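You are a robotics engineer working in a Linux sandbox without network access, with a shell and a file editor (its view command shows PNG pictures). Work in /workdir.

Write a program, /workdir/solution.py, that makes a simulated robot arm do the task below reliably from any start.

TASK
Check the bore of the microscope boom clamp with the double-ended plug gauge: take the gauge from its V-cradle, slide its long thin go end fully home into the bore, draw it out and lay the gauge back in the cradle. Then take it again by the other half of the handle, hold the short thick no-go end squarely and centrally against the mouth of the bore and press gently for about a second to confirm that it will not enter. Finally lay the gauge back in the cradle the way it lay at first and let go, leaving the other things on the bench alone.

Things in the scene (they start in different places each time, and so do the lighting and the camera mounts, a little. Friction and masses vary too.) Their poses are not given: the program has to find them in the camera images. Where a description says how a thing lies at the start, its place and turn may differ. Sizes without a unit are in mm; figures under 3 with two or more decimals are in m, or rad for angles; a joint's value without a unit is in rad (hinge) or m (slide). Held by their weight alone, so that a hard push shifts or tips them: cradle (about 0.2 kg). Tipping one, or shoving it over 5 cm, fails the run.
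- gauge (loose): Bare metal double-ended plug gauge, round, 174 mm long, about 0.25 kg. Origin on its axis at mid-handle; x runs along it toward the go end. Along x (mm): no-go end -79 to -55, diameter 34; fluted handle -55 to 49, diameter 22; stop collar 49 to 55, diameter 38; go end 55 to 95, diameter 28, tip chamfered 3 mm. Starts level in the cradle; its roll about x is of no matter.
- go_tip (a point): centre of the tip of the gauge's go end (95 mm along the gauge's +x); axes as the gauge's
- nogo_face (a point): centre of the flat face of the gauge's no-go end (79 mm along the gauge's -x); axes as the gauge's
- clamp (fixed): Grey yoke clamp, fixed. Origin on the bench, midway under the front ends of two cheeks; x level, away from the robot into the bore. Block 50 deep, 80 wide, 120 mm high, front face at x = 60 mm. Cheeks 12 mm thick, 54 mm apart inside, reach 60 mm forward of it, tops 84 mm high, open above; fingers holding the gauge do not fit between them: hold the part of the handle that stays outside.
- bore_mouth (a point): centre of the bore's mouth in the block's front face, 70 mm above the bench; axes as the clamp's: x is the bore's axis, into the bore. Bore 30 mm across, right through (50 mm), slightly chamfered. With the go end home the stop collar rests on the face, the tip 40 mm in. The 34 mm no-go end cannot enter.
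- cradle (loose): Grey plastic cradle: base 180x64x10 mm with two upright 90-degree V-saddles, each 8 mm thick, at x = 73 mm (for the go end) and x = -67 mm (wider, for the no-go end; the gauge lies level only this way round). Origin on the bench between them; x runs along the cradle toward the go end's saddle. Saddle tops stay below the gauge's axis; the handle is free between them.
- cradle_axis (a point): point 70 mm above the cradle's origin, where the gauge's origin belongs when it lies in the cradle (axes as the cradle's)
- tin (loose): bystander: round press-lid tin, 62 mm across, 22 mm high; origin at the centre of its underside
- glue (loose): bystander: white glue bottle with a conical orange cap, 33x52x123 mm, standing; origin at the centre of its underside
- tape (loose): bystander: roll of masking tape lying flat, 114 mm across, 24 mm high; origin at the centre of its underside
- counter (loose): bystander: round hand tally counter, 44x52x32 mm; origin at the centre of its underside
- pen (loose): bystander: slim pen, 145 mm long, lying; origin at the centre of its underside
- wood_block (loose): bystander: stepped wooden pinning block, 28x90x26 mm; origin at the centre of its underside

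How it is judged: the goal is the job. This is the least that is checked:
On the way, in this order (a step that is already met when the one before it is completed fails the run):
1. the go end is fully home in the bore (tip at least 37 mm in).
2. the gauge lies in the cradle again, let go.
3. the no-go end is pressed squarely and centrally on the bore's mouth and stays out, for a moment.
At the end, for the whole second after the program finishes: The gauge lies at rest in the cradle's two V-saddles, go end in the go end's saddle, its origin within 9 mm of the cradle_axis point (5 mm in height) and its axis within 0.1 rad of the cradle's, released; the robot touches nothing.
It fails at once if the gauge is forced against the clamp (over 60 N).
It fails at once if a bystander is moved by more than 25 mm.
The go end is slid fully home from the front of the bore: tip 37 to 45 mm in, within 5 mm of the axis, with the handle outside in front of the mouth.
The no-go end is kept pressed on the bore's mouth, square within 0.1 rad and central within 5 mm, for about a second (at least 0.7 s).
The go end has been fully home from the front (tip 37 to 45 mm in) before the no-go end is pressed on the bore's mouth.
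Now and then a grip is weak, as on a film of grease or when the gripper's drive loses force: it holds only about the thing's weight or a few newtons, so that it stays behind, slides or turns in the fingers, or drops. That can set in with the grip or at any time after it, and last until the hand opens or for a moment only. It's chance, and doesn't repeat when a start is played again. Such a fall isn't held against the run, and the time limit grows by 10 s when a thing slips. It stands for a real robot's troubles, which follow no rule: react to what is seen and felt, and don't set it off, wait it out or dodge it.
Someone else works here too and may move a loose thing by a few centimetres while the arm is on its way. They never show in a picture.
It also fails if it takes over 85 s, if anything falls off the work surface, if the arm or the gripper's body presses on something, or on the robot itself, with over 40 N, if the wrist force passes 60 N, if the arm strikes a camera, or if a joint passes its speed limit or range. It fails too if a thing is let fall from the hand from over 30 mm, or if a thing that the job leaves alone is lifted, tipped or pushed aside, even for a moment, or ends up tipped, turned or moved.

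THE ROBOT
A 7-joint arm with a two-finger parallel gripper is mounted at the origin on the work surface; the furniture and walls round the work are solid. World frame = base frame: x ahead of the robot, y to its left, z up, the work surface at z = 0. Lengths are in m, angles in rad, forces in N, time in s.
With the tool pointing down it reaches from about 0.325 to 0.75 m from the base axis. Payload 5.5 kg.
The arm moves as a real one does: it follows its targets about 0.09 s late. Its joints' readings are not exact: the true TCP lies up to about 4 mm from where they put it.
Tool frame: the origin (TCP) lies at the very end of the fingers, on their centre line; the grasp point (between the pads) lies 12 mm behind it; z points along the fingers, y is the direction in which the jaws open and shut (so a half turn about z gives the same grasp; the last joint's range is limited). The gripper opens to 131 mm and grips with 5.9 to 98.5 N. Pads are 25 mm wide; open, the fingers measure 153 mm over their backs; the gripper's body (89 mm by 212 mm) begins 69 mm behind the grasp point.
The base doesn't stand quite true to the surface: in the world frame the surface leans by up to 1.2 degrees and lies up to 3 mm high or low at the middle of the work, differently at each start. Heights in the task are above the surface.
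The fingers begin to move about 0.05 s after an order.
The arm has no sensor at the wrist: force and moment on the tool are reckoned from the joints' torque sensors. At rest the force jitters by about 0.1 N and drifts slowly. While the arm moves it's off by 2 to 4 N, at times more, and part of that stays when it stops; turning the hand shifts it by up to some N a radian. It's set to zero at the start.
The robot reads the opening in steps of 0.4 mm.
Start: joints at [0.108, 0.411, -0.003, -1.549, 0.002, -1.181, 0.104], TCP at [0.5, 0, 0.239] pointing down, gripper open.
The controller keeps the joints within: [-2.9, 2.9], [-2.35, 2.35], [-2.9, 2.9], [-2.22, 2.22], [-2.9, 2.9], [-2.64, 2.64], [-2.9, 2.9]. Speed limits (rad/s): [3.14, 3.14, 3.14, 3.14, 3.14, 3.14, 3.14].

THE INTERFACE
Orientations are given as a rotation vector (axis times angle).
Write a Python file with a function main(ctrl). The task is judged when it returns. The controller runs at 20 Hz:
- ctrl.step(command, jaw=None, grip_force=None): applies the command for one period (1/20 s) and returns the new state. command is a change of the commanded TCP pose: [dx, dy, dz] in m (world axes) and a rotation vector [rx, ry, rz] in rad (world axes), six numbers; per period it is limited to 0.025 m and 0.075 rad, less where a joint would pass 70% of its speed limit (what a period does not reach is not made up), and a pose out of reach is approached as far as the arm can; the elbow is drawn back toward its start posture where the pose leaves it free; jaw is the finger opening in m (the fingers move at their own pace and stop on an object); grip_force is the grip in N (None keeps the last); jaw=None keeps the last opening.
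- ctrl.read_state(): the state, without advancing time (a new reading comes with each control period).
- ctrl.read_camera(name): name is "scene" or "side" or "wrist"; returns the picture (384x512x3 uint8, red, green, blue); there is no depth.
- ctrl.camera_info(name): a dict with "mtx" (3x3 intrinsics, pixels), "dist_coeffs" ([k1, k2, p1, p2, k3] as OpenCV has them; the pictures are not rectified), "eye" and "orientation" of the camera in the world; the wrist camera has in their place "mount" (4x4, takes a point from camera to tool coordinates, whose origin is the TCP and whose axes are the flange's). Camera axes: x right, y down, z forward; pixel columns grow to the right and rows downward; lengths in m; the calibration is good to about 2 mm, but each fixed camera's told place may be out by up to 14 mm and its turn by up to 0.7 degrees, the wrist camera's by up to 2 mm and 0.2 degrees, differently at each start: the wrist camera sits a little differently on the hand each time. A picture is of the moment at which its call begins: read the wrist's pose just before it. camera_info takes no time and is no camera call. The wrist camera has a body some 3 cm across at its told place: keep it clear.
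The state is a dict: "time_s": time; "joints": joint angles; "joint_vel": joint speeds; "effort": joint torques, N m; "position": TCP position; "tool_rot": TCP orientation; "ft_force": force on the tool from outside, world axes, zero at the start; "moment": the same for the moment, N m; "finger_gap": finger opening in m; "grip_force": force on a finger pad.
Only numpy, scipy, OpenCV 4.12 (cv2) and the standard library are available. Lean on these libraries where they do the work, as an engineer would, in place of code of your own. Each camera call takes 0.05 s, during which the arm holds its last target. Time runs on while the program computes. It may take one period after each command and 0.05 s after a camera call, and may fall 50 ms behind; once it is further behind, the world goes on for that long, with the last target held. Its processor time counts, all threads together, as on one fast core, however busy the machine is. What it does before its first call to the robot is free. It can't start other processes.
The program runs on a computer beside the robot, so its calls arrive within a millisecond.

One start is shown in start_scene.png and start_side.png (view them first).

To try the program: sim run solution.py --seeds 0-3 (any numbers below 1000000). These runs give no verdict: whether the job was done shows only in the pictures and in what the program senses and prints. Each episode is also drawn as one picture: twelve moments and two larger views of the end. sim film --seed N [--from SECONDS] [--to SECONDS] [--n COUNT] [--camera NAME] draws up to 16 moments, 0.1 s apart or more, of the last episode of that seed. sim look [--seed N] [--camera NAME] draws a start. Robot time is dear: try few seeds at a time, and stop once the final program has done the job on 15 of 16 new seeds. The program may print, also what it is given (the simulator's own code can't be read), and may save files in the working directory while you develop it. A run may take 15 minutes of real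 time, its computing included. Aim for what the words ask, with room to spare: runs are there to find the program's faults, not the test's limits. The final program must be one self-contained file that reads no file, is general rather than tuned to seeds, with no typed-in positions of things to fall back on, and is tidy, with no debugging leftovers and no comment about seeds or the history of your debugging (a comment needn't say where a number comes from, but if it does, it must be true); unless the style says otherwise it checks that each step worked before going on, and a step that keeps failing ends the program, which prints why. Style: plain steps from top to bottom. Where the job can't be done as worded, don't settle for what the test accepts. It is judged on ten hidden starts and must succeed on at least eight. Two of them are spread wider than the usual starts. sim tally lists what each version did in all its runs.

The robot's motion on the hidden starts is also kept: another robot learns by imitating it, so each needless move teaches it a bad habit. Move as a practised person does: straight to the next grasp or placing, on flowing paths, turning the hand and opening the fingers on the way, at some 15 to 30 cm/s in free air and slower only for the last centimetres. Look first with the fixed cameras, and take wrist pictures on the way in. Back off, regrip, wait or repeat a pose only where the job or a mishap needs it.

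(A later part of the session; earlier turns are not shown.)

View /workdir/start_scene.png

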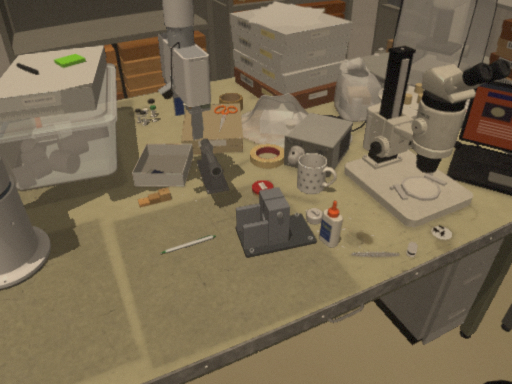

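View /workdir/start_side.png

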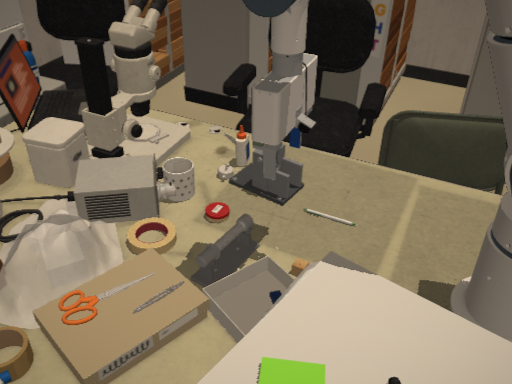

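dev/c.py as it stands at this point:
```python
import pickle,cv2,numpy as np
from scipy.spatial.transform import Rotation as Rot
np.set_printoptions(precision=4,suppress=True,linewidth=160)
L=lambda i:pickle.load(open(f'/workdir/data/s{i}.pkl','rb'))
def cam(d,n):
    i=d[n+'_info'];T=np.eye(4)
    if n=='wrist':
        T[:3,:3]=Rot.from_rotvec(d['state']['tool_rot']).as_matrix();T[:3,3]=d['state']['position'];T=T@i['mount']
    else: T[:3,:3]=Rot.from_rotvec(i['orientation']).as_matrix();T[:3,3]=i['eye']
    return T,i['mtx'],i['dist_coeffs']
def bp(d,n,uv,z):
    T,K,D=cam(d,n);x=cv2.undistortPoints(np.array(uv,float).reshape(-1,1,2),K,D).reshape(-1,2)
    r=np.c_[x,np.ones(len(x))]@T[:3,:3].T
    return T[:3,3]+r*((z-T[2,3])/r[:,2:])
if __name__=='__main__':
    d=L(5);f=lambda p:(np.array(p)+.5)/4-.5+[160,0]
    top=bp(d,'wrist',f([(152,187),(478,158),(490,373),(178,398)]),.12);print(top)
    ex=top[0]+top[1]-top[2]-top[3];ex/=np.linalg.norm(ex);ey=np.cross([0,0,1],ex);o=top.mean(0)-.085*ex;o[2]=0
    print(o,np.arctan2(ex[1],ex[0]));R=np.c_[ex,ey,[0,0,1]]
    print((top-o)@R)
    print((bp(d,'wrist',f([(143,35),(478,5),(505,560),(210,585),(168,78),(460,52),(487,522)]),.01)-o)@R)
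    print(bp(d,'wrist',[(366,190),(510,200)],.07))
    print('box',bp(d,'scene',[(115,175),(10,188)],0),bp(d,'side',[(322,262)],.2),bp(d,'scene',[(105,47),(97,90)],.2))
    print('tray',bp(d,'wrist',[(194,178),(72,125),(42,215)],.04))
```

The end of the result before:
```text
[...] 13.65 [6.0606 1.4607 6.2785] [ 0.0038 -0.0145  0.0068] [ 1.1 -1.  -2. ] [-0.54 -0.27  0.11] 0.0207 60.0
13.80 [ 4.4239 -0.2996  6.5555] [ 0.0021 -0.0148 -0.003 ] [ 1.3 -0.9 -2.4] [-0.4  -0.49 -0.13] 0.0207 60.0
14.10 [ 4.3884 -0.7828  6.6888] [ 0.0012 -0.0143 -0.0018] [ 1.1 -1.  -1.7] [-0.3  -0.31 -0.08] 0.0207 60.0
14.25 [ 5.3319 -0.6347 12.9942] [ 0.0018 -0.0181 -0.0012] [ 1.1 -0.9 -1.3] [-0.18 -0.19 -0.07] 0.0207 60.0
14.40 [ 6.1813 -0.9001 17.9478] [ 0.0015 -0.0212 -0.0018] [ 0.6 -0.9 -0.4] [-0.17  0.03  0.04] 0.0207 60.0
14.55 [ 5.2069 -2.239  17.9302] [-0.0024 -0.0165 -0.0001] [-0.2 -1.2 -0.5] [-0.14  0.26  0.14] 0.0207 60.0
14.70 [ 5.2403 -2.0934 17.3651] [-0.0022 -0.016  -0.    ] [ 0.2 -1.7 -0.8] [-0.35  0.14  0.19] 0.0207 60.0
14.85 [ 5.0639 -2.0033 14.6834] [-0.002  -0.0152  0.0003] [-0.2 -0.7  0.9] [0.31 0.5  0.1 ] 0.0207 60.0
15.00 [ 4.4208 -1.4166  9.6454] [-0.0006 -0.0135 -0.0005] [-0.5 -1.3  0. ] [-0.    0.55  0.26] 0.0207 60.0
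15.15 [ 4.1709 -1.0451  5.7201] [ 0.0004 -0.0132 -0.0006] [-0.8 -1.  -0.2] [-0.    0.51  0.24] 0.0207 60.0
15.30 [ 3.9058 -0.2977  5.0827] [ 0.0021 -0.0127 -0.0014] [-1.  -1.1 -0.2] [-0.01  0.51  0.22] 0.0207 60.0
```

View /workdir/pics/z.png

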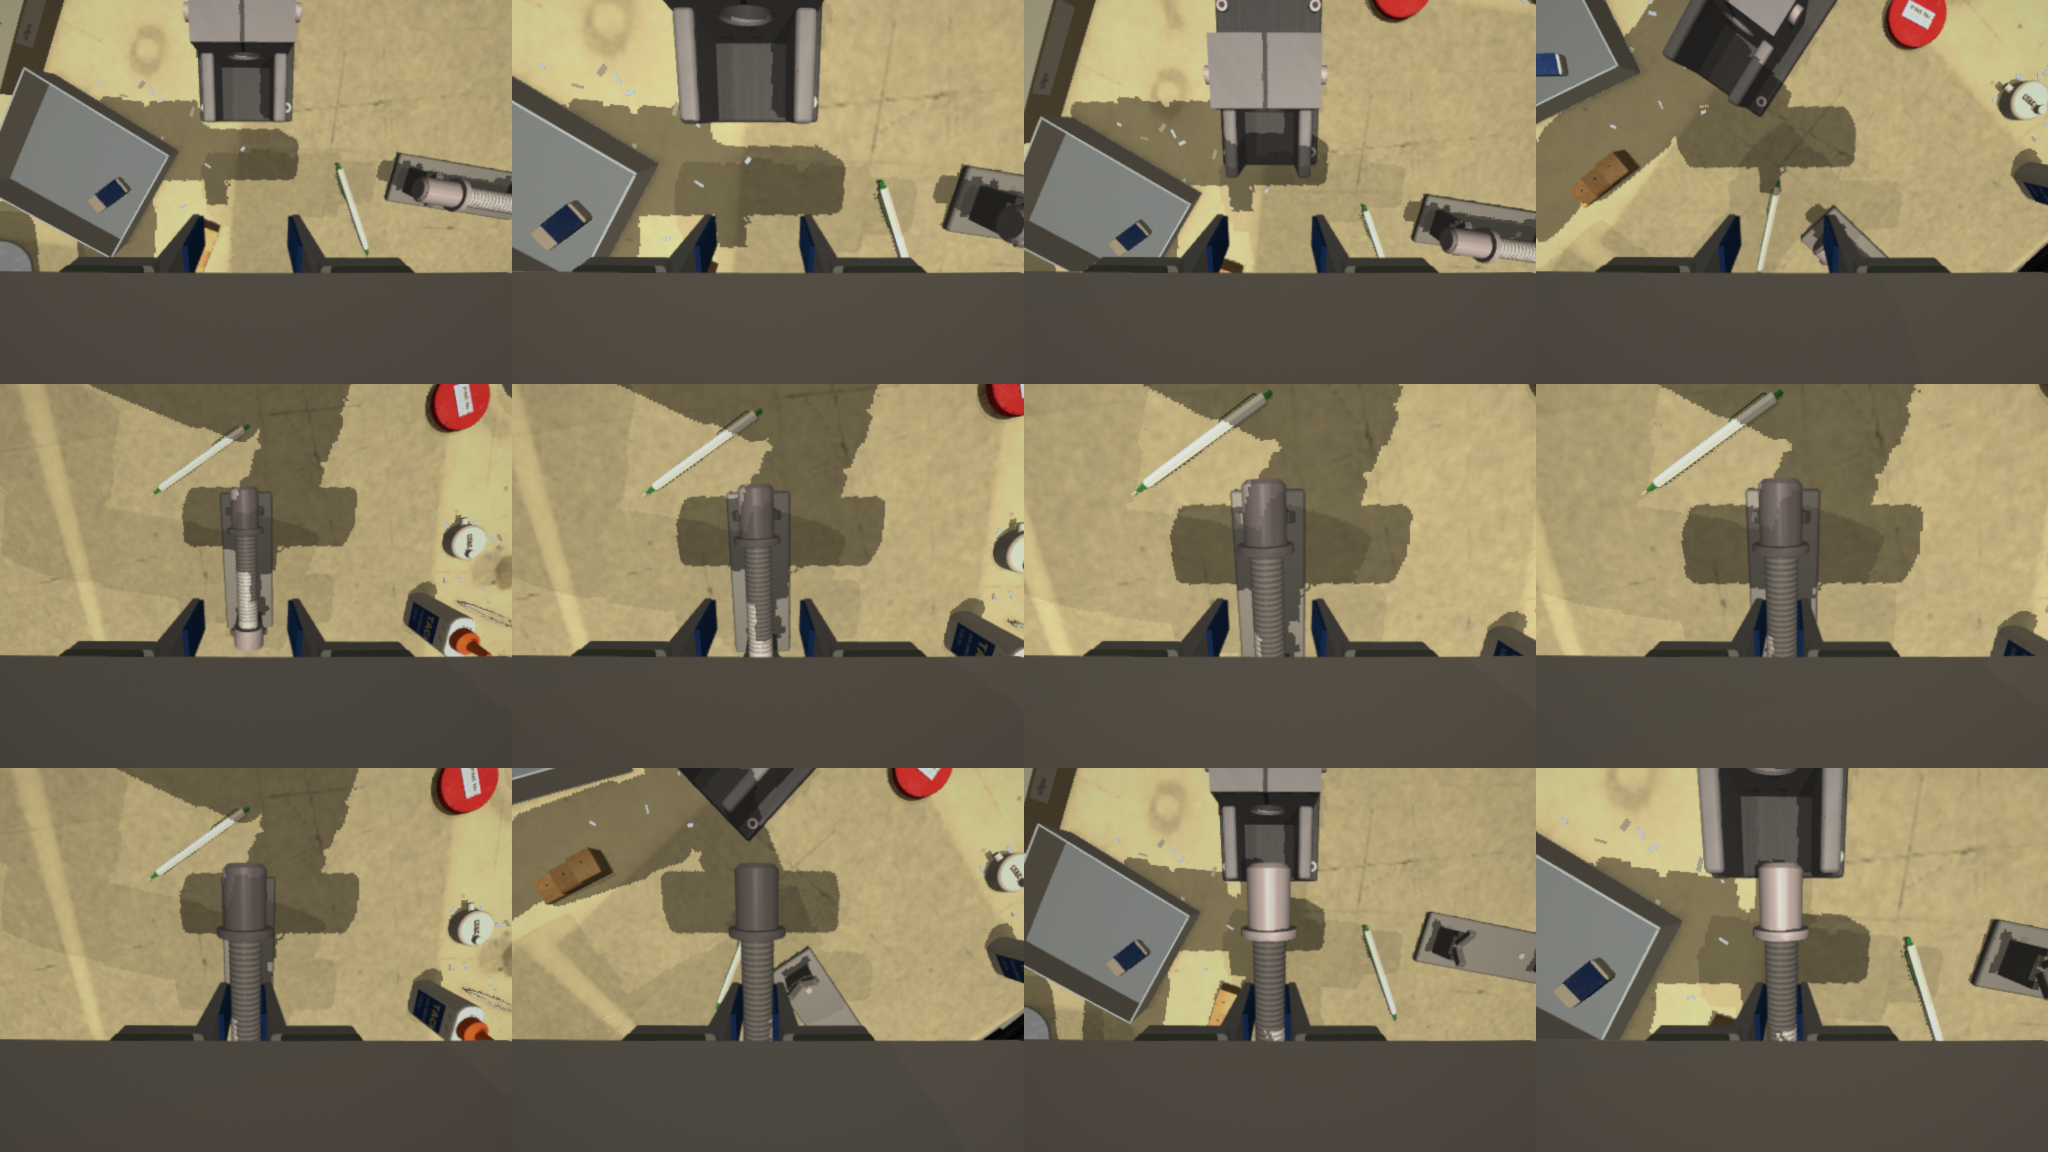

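```bash
cd /workdir/dev; cat > v2.py <<'E'
from c import *
log,sh=pickle.load(open('/workdir/data/ex1.pkl','rb'))
def c(im,x,y,w=170,h=170,s=4): return cv2.resize((255*(im[y:y+h,x:x+w]/255.)**.7).astype('u1'),None,fx=s,fy=s,interpolation=cv2.INTER_CUBIC)
r1=np.hstack([c(sh[0]['wrist'],160,0),c(sh[1]['wrist'],150,0),c(sh[2]['wrist'],160,20)])
r2=np.hstack([c(sh[6]['wrist'],160,90),c(sh[10]['wrist'],342,90),c(sh[10]['scene'],170,190,113,113,6)[:680,:680] if 0 else cv2.resize(c(sh[10]['scene'],170,200,113,113,6),(680,680))])
cv2.imwrite('/workdir/pics/z.png',np.vstack([r1,r2])[...,::-1])
def grey(im):
    f=cv2.GaussianBlur(im.astype('f4'),(0,0),.8);y=(f[...,1]-f[...,2])/(f[...,1]+f[...,2]+10)
    return y
o=[]
for i in (1,2,8,10,11,23):
    d=L(i);o.append(np.hstack([np.clip(grey(d[n])*800+40,0,255).astype('u1')[:300] for n in('scene','side','wrist')]))
cv2.imwrite('/workdir/pics/z2.png',np.vstack(o))
E
python3 v2.py
```

View /workdir/pics/z.png

View /workdir/pics/z2.png

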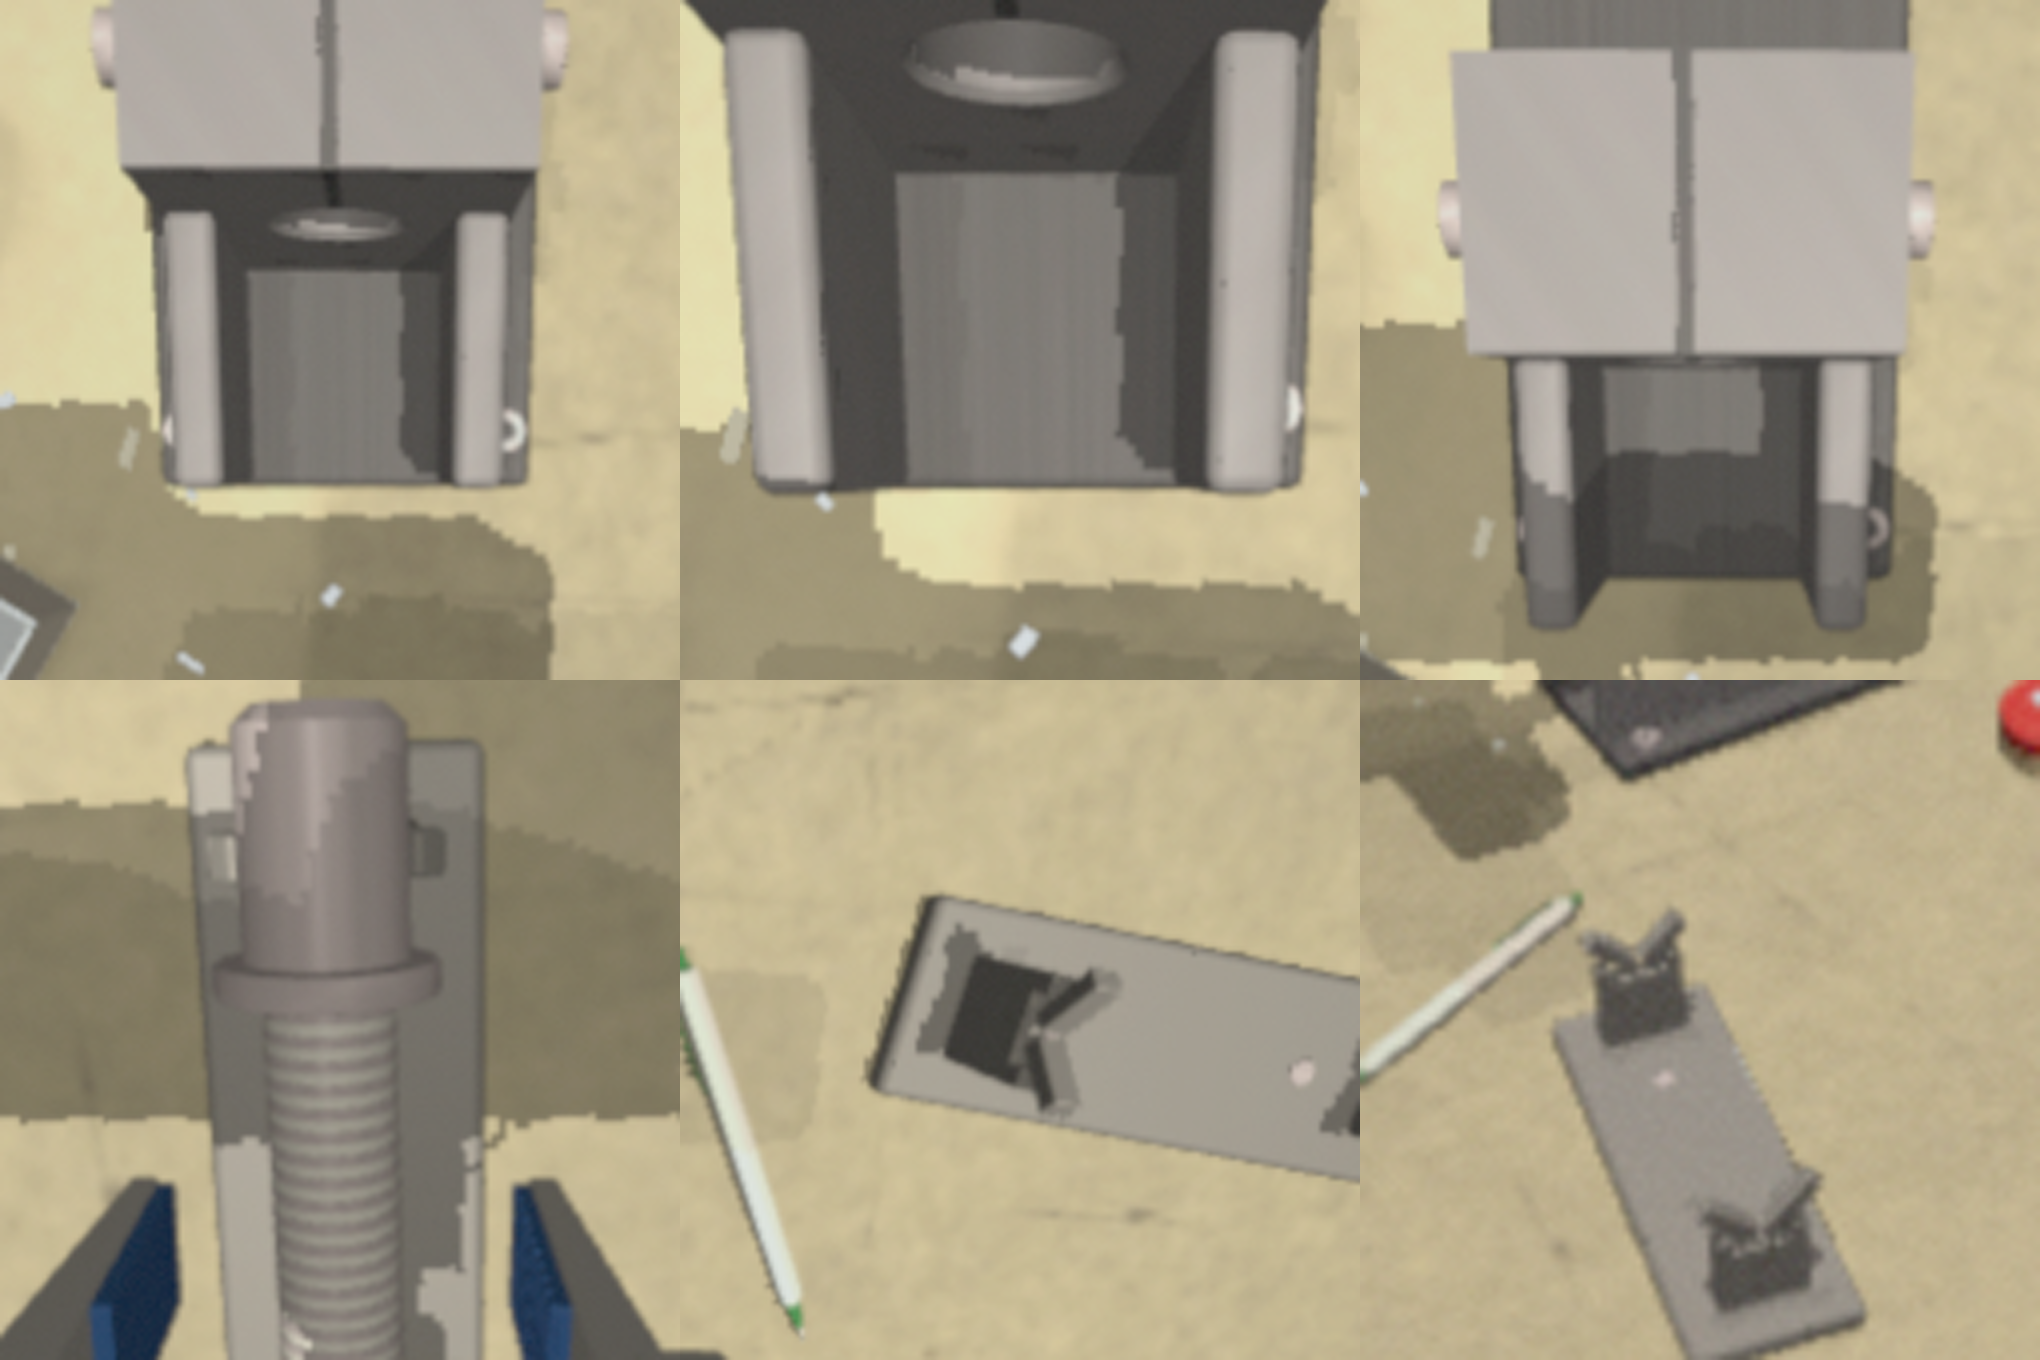

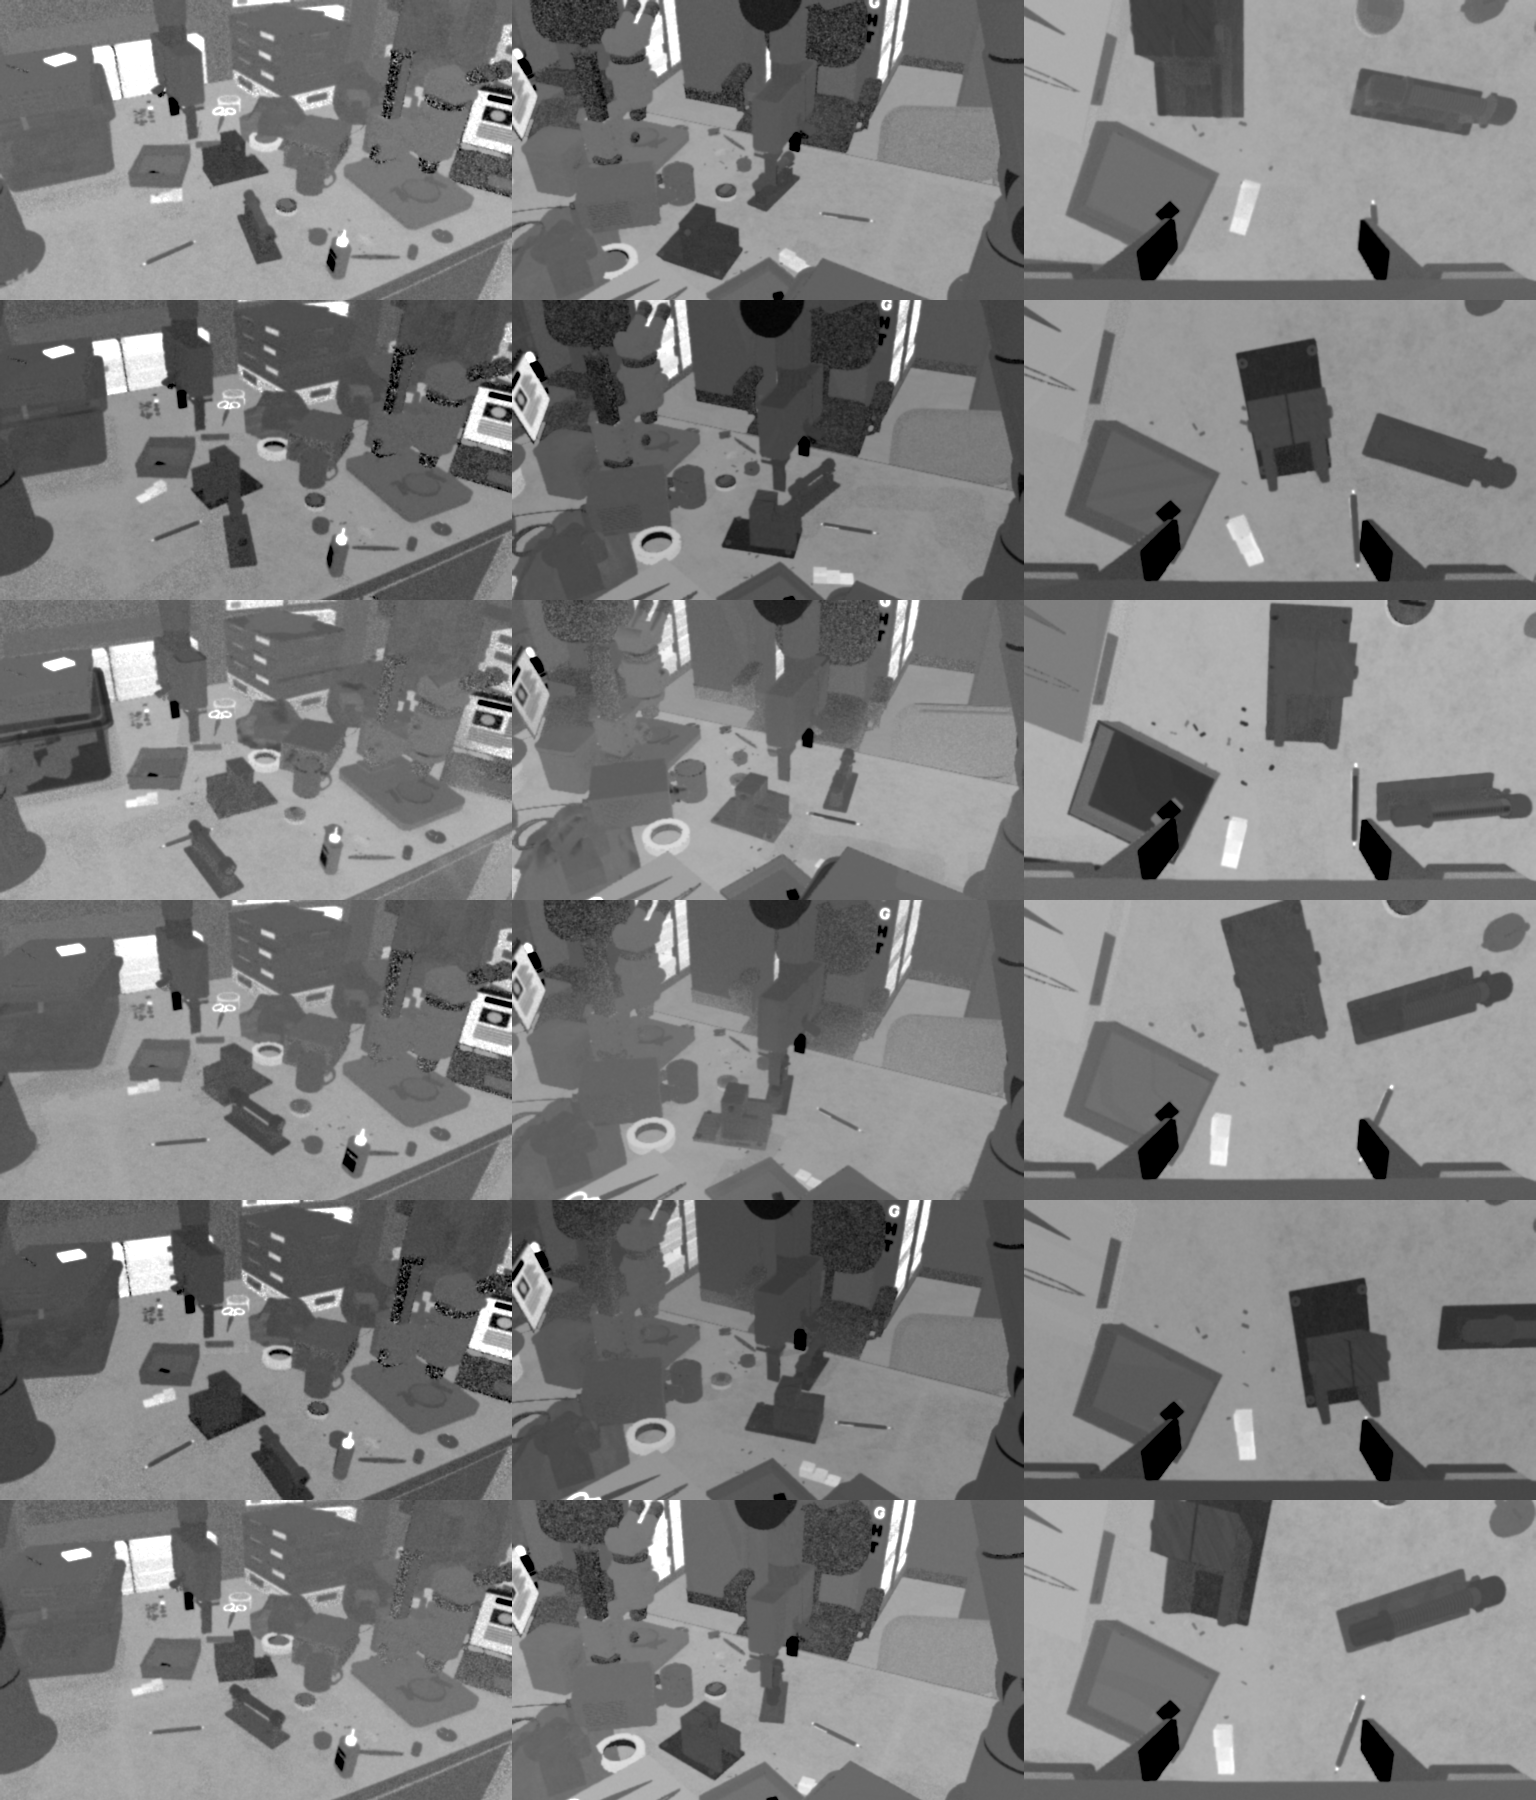

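```bash
cd /workdir/dev; cat > vis.py <<'E'
import cv2
import numpy as np
from scipy import ndimage
from scipy.spatial.transform import Rotation

cv2.setNumThreads(1)
MM = 1e-3
X, Y, Z = np.eye(3)


# ---------------------------------------------------------------- geometry

def frame(position=(0, 0, 0), rotvec=(0, 0, 0)):
    pose = np.eye(4)
    pose[:3, :3] = cv2.Rodrigues(np.array(rotvec, float))[0]
    pose[:3, 3] = position
    return pose


def inv(pose):
    return np.linalg.inv(pose)


def apply(pose, points):
    return points @ pose[:3, :3].T + pose[:3, 3]


def unit(vectors):
    return vectors / (np.linalg.norm(vectors, axis=-1, keepdims=True) + 1e-12)


def rotvec_of(pose):
    return Rotation.from_matrix(pose[:3, :3]).as_rotvec()


def heading(pose):
    return np.arctan2(pose[1, 0], pose[0, 0])


class Shape:
    """Boxes (x0, x1, y0, y1, z0, z1, edge radius) and rods along x (x0, x1, r0, r1, z), in mm."""

    def __init__(self, boxes=(), rods=(), plain=()):
        self.boxes = np.array([*boxes, *plain], float).reshape(-1, 7) * MM
        self.rods = np.array(rods, float).reshape(-1, 5) * MM
        points, tangents = [np.empty((0, 3))], [np.empty((0, 3))]
        for box in self.boxes[:len(boxes)]:
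            ends = box[:6].reshape(3, 2) + 0.3 * box[6] * np.array([1, -1])
            for axis in range(3):
                levels = list(ends)
                levels[axis] = self.stations(*ends[axis])
                points.append(np.stack(np.meshgrid(*levels), -1).reshape(-1, 3))
                tangents.append(np.tile(np.eye(3)[axis], (len(points[-1]), 1)))
        turn = np.linspace(0, 2 * np.pi, 28, endpoint=False)
        radial = np.c_[0 * turn, np.cos(turn), np.sin(turn)]
        for x0, x1, r0, r1, z in self.rods:
            for x, r in ((x0, r0), (x1, r1)):
                points.append([x, 0, z] + r * radial)
                tangents.append(np.cross(X, radial))
        self.points, self.tangents = np.vstack(points), np.vstack(tangents)
        self.spine = np.array([(x, z, r0) for x0, x1, r0, r1, z in self.rods if r0 == r1
                               for x in self.stations(x0, x1, 3 * MM)]).reshape(-1, 3)

    @staticmethod
    def stations(low, high, pitch=5 * MM):
        count = max(int((high - low) / pitch), 1)
        return np.linspace(low, high, count + 2)[1:-1]

    def hit(self, eye, points):
        """Where each ray from the eye first meets the shape, as a share of the way to its point."""
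        rays = points - eye + 1e-12
        first = np.full(len(rays), np.inf)
        for box in self.boxes:
            ends = box[:6].reshape(3, 2) + (0.3 * box[6] + 0.1 * MM) * np.array([1, -1])
            a, b = (ends[:, 0] - eye) / rays, (ends[:, 1] - eye) / rays
            near, far = np.minimum(a, b).max(1), np.maximum(a, b).min(1)
            first = np.where((near < far) & (near > 0), np.minimum(first, near), first)
        square = (rays[:, 1:] ** 2).sum(1)
        for x0, x1, r0, r1, z in self.rods:
            off = eye[1:] - [0, z]
            mid = -(rays[:, 1:] @ off) / square
            gap = mid ** 2 - (off @ off - (min(r0, r1) - 0.1 * MM) ** 2) / square
            half = np.sqrt(np.maximum(gap, 0))
            a, b = (x0 - eye[0]) / rays[:, 0], (x1 - eye[0]) / rays[:, 0]
            near = np.maximum(mid - half, np.minimum(a, b))
            far = np.minimum(mid + half, np.maximum(a, b))
            first = np.where((near < far) & (near > 0), np.minimum(first, near), first)
        return first

    def edges(self, eye):
        """Points of the edges seen from the eye, and the directions across those edges."""
        points, tangents = [self.points], [self.tangents]
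        x, z, r = self.spine.T
        toward = np.arctan2(eye[2] - z, eye[1])
        graze = np.arccos(np.minimum(r / np.hypot(eye[1], eye[2] - z), 1))
        for turn in (toward + graze, toward - graze):
            points.append(np.c_[x, r * np.cos(turn), z + r * np.sin(turn)])
            tangents.append(np.tile(X, (len(x), 1)))
        points, tangents = np.vstack(points), np.vstack(tangents)
        across = np.cross(unit(points - eye), tangents)
        seen = (self.hit(eye, points) > 0.998) & (np.linalg.norm(across, axis=1) > 0.35)
        return points[seen], unit(across[seen])

    def outline(self, eye):
        """The edge points on the silhouette, and the outward direction at each."""
        points, across = self.edges(eye)
        left, right = (np.isinf(self.hit(eye, points + side * MM * across)) for side in (3, -3))
        rim = left != right
        return points[rim], np.where(left[:, None], across, -across)[rim]


def gauge_rods(z):
    return [(-79, -55, 17, 17, z), (-55, 49, 11, 11, z), (49, 55, 19, 19, z),
            (55, 92, 14, 14, z), (92, 95, 14, 11, z)]


CRADLE_BASE = [(-90, 90, -32, 32, 0, 10, 2)]
SADDLES = [(69, 77, -18, 18, 10, 56, 0), (-71, -63, -20, 20, 10, 54, 0)]
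GAUGE = Shape(rods=gauge_rods(0))
CRADLE = Shape(CRADLE_BASE, plain=SADDLES)
LOADED_CRADLE = Shape(CRADLE_BASE, gauge_rods(70), SADDLES)
CLAMP = Shape([(0, 180, -55, 55, 0, 10, 2), (60, 110, -40, 40, 10, 120, 0),
               (0, 60, 27, 39, 10, 84, 2), (0, 60, -39, -27, 10, 84, 2)])


def hand_shape(gap):
    half = gap / 2 / MM
    return Shape(plain=[(-15, 15, half - 1, half + 14, -75, 2, 0), (-15, 15, -half - 14, 1 - half, -75, 2, 0),
                        (-47, 47, -110, 110, -130, -77, 0)])


# ---------------------------------------------------------------- vision

class View:
    """A rectified picture with the pose of its camera and the things that may hide others in it."""

    def __init__(self, image, info, pose, screens=()):
        self.mtx, self.pose, self.screens = info["mtx"], pose, list(screens)
        self.rgb = cv2.undistort(image, self.mtx, info["dist_coeffs"]).astype(np.float32)
        _, green, blue = cv2.split(cv2.GaussianBlur(self.rgb, (0, 0), 0.7))
        # The bench is yellower than the grey parts, in light and in shadow alike.
        self.yellow = (green - blue) / (green + blue + 10)

    def pixels(self, pose, points):
        image = apply(inv(self.pose) @ pose, points) @ self.mtx.T
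        return image[:, :2] / np.maximum(image[:, 2:], 1e-3)

    def eye_in(self, pose):
        return apply(inv(pose), self.pose[:3, 3])

    def shows(self, pose, points, screens=()):
        shown = (np.abs(self.pixels(pose, points) - [255.5, 191.5]) < [251, 187]).all(1)
        for shape, place in [*self.screens, *screens]:
            shown &= shape.hit(self.eye_in(place), apply(inv(place) @ pose, points)) > 1
        return shown


def sample(image, u, v):
    return cv2.remap(image, u.astype(np.float32), v.astype(np.float32), cv2.INTER_LINEAR,
                     borderMode=cv2.BORDER_REPLICATE)


def silhouette_scores(view, shape, pose, shifts, margin, count=60):
    """For each shift of the pose, the share of the outline with grey inside and bench outside."""
    points, outward = shape.outline(view.eye_in(pose))
    pick = np.linspace(0, len(points) - 1, count).astype(int)
    moves = (shifts @ view.pose[:3, :3] @ view.mtx.T).astype(np.float32)
    sides = []
    for offset in (margin, -margin):
        image = apply(inv(view.pose) @ pose, points[pick] + offset * outward[pick]) @ view.mtx.T
        u, v, w = (moves[:, [i]] + image[:, i].astype(np.float32) for i in range(3))
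        sides.append(sample(view.yellow, u / w, v / w))
    return np.clip((sides[0] - sides[1]) / 0.06, -0.5, 1).mean(1)


def find_edges(view, pixels, normals, reach):
    """How far along each normal the likeliest picture edge lies, and how plain that edge is."""
    steps = np.arange(-reach - 2, reach + 2.1, 0.5)
    u, v = (pixels[:, [i]] + normals[:, [i]] * steps for i in range(2))
    rgb = sum(sample(view.rgb, u + t * normals[:, [1]], v - t * normals[:, [0]]) for t in (-1, 0, 1))
    yellow = sample(view.yellow, u, v)
    slope = np.linalg.norm(rgb[:, 5:-1] - rgb[:, 1:-5], axis=2) + np.linalg.norm(rgb[:, 4:-2] - rgb[:, 2:-4], axis=2)
    before, here, after = slope[:, :-2], slope[:, 1:-1], slope[:, 2:]
    contrast = here / (np.linalg.norm(rgb[:, 4:-4], axis=2) + 100)
    plain = contrast / (contrast + 0.15) * (1 + np.minimum(np.abs(yellow[:, 8:] - yellow[:, :-8]) / 0.05, 1))
    plain *= (here >= before) & (here > after) & (contrast > 0.04)
    at = steps[4:-4] + 0.25 * (after - before) / np.maximum(2 * here - before - after, 1e-6)
    best = (plain * np.exp(-0.5 * (steps[4:-4] / reach) ** 2)).argmax(1)
    rows = np.arange(len(best))
    return np.where(plain[rows, best] > 0, at[rows, best], 0), plain[rows, best]


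def fit(view, shape, pose, cov, screens=(), reaches=(6, 4, 2.5, 2)):
    """Fit the shape's edges to the picture, starting from a pose with a covariance in its own axes.

    Returns the pose, its covariance, the share of edge points that found an edge, and their number.
    """
    prior, delta, start = inv(cov), np.zeros(6), pose
    points, across = shape.edges(view.eye_in(pose))
    shown = view.shows(pose, points, screens)
    points, across = points[shown], across[shown]
    if len(points) < 20:
        return pose, cov, 0.0, 0
    for reach in reaches:
        pixels = view.pixels(pose, points)
        motion = (view.pixels(pose, points + 0.1 * MM * across) - pixels) / (0.1 * MM)
        offset, plain = find_edges(view, pixels, unit(motion), reach)
        jacobian = np.c_[across, np.cross(points, across)] * np.linalg.norm(motion, axis=1)[:, None]
        target = offset + jacobian @ delta
        for scale in (reach / 2, reach / 3, reach / 4):
            miss = target - jacobian @ delta
            weight = 0.5 * plain / (1 + (miss / scale) ** 2) ** 2
            information = prior + jacobian.T @ (weight[:, None] * jacobian)
            delta = np.linalg.solve(information, jacobian.T @ (weight * target))
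        pose = start @ frame(delta[:3], delta[3:])
    fit.dbg = pixels, unit(motion), offset, plain, points
    support = np.mean((np.abs(target - jacobian @ delta) < 0.8) & (plain > 0))
    return pose, inv(information), support, len(points)


def spread(*sigmas):
    """Covariance from three deviations in mm and three in mrad."""
    return np.diag((np.array(sigmas) * 1e-3) ** 2)


def grid(xs, ys):
    return np.stack(np.meshgrid(xs, ys, [0.0], indexing="ij"), -1).reshape(-1, 3)


def best_near(view, shape, pose, span, pitch, turns):
    """The best silhouette match among level shifts and turns of a pose."""
    steps = np.arange(-span, span + 1e-6, pitch)
    shifts = grid(steps, steps)
    poses = [frame(pose[:3, 3], turn * Z) @ frame(rotvec=rotvec_of(pose)) for turn in turns]
    scores = np.array([silhouette_scores(view, shape, p, shifts, max(0.8 * pitch, 3 * MM)) for p in poses])
    i, j = np.unravel_index(scores.argmax(), scores.shape)
    return frame(shifts[j]) @ poses[i], scores[i, j]


def candidates(views, shape, height=0.0, count=3):
    """The likeliest level poses of a shape anywhere in the arm's reach, from the fixed cameras."""
    xs, ys = np.arange(-0.27, 0.28, 0.012), np.arange(-0.48, 0.48, 0.012)
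    shifts, yaws = grid(xs, ys), np.arange(24) * np.pi / 12
    poses = [frame([0.53, 0, height], yaw * Z) for yaw in yaws]
    total = 0
    for view in views:
        scores = np.array([silhouette_scores(view, shape, pose, shifts, 9 * MM, 48) for pose in poses])
        total = total + ndimage.maximum_filter(scores.reshape(len(yaws), len(xs), len(ys)), (1, 3, 3)) + 0.1 * scores.reshape(len(yaws), len(xs), len(ys))
    peaks = np.flatnonzero(total == ndimage.maximum_filter(total, (5, 7, 7), mode="wrap"))
    peaks = peaks[np.argsort(-total.flat[peaks])[:count]]
    return [(frame(shifts[k % len(shifts)]) @ poses[k // len(shifts)], total.flat[k]) for k in peaks]
E
cat > t1.py <<'E'
from c import *
from vis import *
import time
def view(d,n):
    T,K,D=cam(d,n);sc=[]
    if n=='wrist': sc=[(hand_shape(d['state']['finger_gap']),frame(d['state']['position'],d['state']['tool_rot']))]
    return View(d[n],d[n+'_info'],T,sc)
def draw(v,items,s=2):
    im=cv2.resize((255*(v.rgb/255)**.7).astype('u1'),None,fx=s,fy=s,interpolation=cv2.INTER_CUBIC)
    for sh,p in items:
        P,_=sh.edges(v.eye_in(p));P=P[v.shows(p,P)]
        for u in v.pixels(p,P): cv2.circle(im,tuple(int(x) for x in np.round(((u+.5)*s-.5)*8)),6,(255,0,0),-1,cv2.LINE_AA,3)
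    return im
ps=lambda p:'(%.4f %.4f %.4f y%6.1f)'%(*p[:3,3],np.degrees(heading(p)))
if __name__=='__main__':
  for i in range(24):
    d=L(i);V=[view(d,n) for n in('scene','side','wrist')]
    for sh in (CLAMP,LOADED_CRADLE):
        t=time.process_time();C=candidates(V[:2],sh)
        print(i,'%.2f'%(time.process_time()-t),*[ps(p)+' %.2f'%s for p,s in C])
E
OMP_NUM_THREADS=1 python3 t1.py
```

```text
0 0.22 (0.5000 -0.0120 0.0000 y -15.0) 2.07 (0.6800 -0.0480 0.0000 y 165.0) 1.34 (0.5960 -0.1920 0.0000 y -90.0) 1.20
0 0.25 (0.5720 -0.2880 0.0000 y  90.0) 1.42 (0.5840 -0.2880 0.0000 y -90.0) 1.33 (0.6320 -0.0120 0.0000 y -90.0) 1.13
1 0.16 (0.5720 0.0960 0.0000 y   0.0) 2.12 (0.7520 0.0960 0.0000 y 180.0) 1.30 (0.6320 0.1680 0.0000 y -90.0) 1.20
1 0.15 (0.5960 -0.2040 0.0000 y  75.0) 1.65 (0.5960 -0.1920 0.0000 y-105.0) 1.64 (0.5840 -0.2760 0.0000 y -90.0) 1.15
2 0.14 (0.5000 -0.0120 0.0000 y  15.0) 1.94 (0.6680 0.0120 0.0000 y 180.0) 1.23 (0.4280 0.1320 0.0000 y  60.0) 1.12
2 0.15 (0.5240 -0.2040 0.0000 y-105.0) 1.79 (0.5240 -0.2040 0.0000 y  75.0) 1.77 (0.6560 0.3960 0.0000 y-105.0) 1.13
3 0.15 (0.5000 -0.0120 0.0000 y  15.0) 2.10 (0.6680 0.0240 0.0000 y-165.0) 1.38 (0.7640 0.3000 0.0000 y -15.0) 1.14
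3 0.16 (0.4400 -0.2040 0.0000 y  90.0) 2.05 (0.4400 -0.1920 0.0000 y -90.0) 1.98 (0.6200 -0.0120 0.0000 y  90.0) 1.22
4 0.15 (0.5240 0.0240 0.0000 y   0.0) 2.11 (0.7040 0.0240 0.0000 y 180.0) 1.36 (0.5000 -0.0720 0.0000 y -90.0) 1.20
4 0.16 (0.4760 -0.1680 0.0000 y  90.0) 1.97 (0.4760 -0.1680 0.0000 y -90.0) 1.90 (0.6440 0.0480 0.0000 y -90.0) 1.07
5 0.15 (0.5360 0.0120 0.0000 y   0.0) 2.11 (0.7040 0.0120 0.0000 y 180.0) 1.54 (0.5960 -0.0480 0.0000 y  90.0) 1.17
5 0.16 (0.4760 -0.2760 0.0000 y  90.0) 1.96 (0.4760 -0.2760 0.0000 y -90.0) 1.66 (0.6800 -0.1080 0.0000 y -75.0) 1.04
6 0.15 (0.4640 -0.3000 0.0000 y -15.0) 1.35 (0.5360 0.1800 0.0000 y 150.0) 1.07 (0.4040 0.1440 0.0000 y  45.0) 1.06
6 0.16 (0.5480 -0.1320 0.0000 y  75.0) 1.53 (0.5600 -0.1080 0.0000 y-105.0) 1.47 (0.5840 -0.2880 0.0000 y -75.0) 1.12
7 0.15 (0.5480 0.0480 0.0000 y   0.0) 2.15 (0.7280 0.0480 0.0000 y 180.0) 1.41 (0.4880 -0.0840 0.0000 y -75.0) 1.20
7 0.15 (0.4880 -0.1800 0.0000 y 105.0) 1.94 (0.4880 -0.1800 0.0000 y -75.0) 1.92 (0.6800 -0.0120 0.0000 y -90.0) 1.14
8 0.16 (0.5480 -0.0600 0.0000 y   0.0) 2.06 (0.7160 -0.0600 0.0000 y 180.0) 1.42 (0.4760 -0.1800 0.0000 y -90.0) 1.14
8 0.16 (0.4520 -0.2640 0.0000 y  90.0) 2.00 (0.4640 -0.2640 0.0000 y -90.0) 1.85 (0.6560 0.3600 0.0000 y-105.0) 0.97
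9 0.15 (0.5120 0.0240 0.0000 y  15.0) 2.00 (0.6920 0.0480 0.0000 y 180.0) 1.39 (0.5600 -0.1680 0.0000 y-105.0) 1.11
9 0.16 (0.5120 -0.2640 0.0000 y  75.0) 2.03 (0.5120 -0.2520 0.0000 y-105.0) 1.95 (0.5840 0.0120 0.0000 y 150.0) 1.09
10 0.15 (0.5480 0.0000 0.0000 y  15.0) 1.89 (0.7160 0.0480 0.0000 y-165.0) 1.17 (0.5960 -0.0840 0.0000 y -75.0) 1.11
10 0.16 (0.5960 -0.1680 0.0000 y -75.0) 1.65 (0.5960 -0.1800 0.0000 y 105.0) 1.65 (0.6560 0.4080 0.0000 y-105.0) 1.02
11 0.15 (0.4520 -0.1080 0.0000 y  15.0) 1.83 (0.7520 0.2760 0.0000 y -15.0) 1.08 (0.6200 -0.0840 0.0000 y 180.0) 1.03
11 0.16 (0.5720 -0.3240 0.0000 y  90.0) 1.51 (0.5720 -0.2160 0.0000 y  90.0) 1.20 (0.5720 -0.3240 0.0000 y -90.0) 1.20
12 0.15 (0.5840 -0.2280 0.0000 y   0.0) 1.76 (0.7640 -0.2280 0.0000 y 180.0) 1.21 (0.6320 -0.1680 0.0000 y -75.0) 1.19
12 0.16 (0.5720 0.0840 0.0000 y  75.0) 1.86 (0.5720 0.0960 0.0000 y-105.0) 1.76 (0.7040 -0.2040 0.0000 y -90.0) 1.00
13 0.15 (0.5720 0.0240 0.0000 y -15.0) 2.17 (0.7520 -0.0120 0.0000 y 165.0) 1.38 (0.6200 -0.1920 0.0000 y-105.0) 1.12
13 0.15 (0.5840 -0.2760 0.0000 y  75.0) 1.71 (0.5840 -0.2760 0.0000 y-105.0) 1.57 (0.6320 0.3720 0.0000 y-105.0) 1.07
14 0.14 (0.5360 0.0480 0.0000 y   0.0) 2.05 (0.7160 0.0480 0.0000 y 180.0) 1.38 (0.6200 -0.4080 0.0000 y  90.0) 1.16
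14 0.15 (0.5960 -0.3240 0.0000 y  90.0) 1.40 (0.5960 -0.3240 0.0000 y -90.0) 1.34 (0.6440 0.3960 0.0000 y-105.0) 1.16
15 0.15 (0.5120 -0.0240 0.0000 y  15.0) 2.00 (0.6800 0.0240 0.0000 y-165.0) 1.30 (0.4040 0.1320 0.0000 y  45.0) 1.07
15 0.16 (0.5000 -0.2040 0.0000 y -75.0) 1.84 (0.5000 -0.2040 0.0000 y 105.0) 1.76 (0.5840 0.0240 0.0000 y-135.0) 1.08
16 0.14 (0.5240 0.0120 0.0000 y -15.0) 2.10 (0.6920 -0.0360 0.0000 y 165.0) 1.40 (0.5360 0.1680 0.0000 y 150.0) 1.07
16 0.15 (0.5120 -0.3120 0.0000 y  90.0) 1.73 (0.5120 -0.3000 0.0000 y -90.0) 1.59 (0.5840 -0.0480 0.0000 y -45.0) 1.05
17 0.15 (0.4520 0.0000 0.0000 y -15.0) 2.08 (0.6200 -0.0360 0.0000 y 165.0) 1.43 (0.4880 -0.2520 0.0000 y-105.0) 1.01
17 0.15 (0.4400 -0.3360 0.0000 y-105.0) 1.94 (0.4400 -0.3480 0.0000 y  75.0) 1.92 (0.5000 0.0480 0.0000 y-105.0) 1.00
18 0.14 (0.5360 -0.0720 0.0000 y   0.0) 1.93 (0.7160 -0.0600 0.0000 y 180.0) 1.35 (0.5960 0.0000 0.0000 y -90.0) 1.13
18 0.15 (0.5000 -0.3120 0.0000 y  75.0) 1.67 (0.5120 -0.3000 0.0000 y-105.0) 1.55 (0.6560 -0.0600 0.0000 y -90.0) 1.21
19 0.15 (0.5360 0.0240 0.0000 y   0.0) 1.78 (0.7040 0.0120 0.0000 y 180.0) 1.20 (0.5600 -0.0720 0.0000 y -75.0) 1.18
19 0.16 (0.5480 -0.1680 0.0000 y -75.0) 1.58 (0.5600 -0.1680 0.0000 y 105.0) 1.55 (0.6560 -0.0120 0.0000 y -90.0) 1.16
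20 0.15 (0.5960 0.0600 0.0000 y -15.0) 2.15 (0.7760 0.0120 0.0000 y 165.0) 1.33 (0.4280 -0.3840 0.0000 y  75.0) 1.18
20 0.16 (0.4280 -0.3000 0.0000 y-105.0) 2.13 (0.4280 -0.3000 0.0000 y  75.0) 2.10 (0.6560 0.3720 0.0000 y-105.0) 1.14
21 0.15 (0.4040 -0.3840 0.0000 y  15.0) 1.66 (0.5840 -0.3600 0.0000 y 180.0) 1.25 (0.4640 -0.1920 0.0000 y  90.0) 1.08
21 0.16 (0.4520 -0.1080 0.0000 y  90.0) 1.73 (0.4520 -0.0960 0.0000 y -90.0) 1.58 (0.6320 0.4080 0.0000 y-105.0) 1.03
22 0.15 (0.5240 -0.0240 0.0000 y  15.0) 2.12 (0.6920 0.0120 0.0000 y-165.0) 1.27 (0.6080 -0.1200 0.0000 y 105.0) 1.09
22 0.17 (0.5000 -0.2760 0.0000 y 105.0) 1.85 (0.5000 -0.2760 0.0000 y -75.0) 1.69 (0.6440 -0.0240 0.0000 y  90.0) 1.09
23 0.16 (0.5720 0.1080 0.0000 y -15.0) 2.15 (0.7400 0.0600 0.0000 y 165.0) 1.35 (0.5840 -0.0840 0.0000 y -75.0) 1.28
23 0.17 (0.5840 -0.1680 0.0000 y 105.0) 1.85 (0.5840 -0.1680 0.0000 y -75.0) 1.78 (0.6920 0.0960 0.0000 y -90.0) 1.26
```

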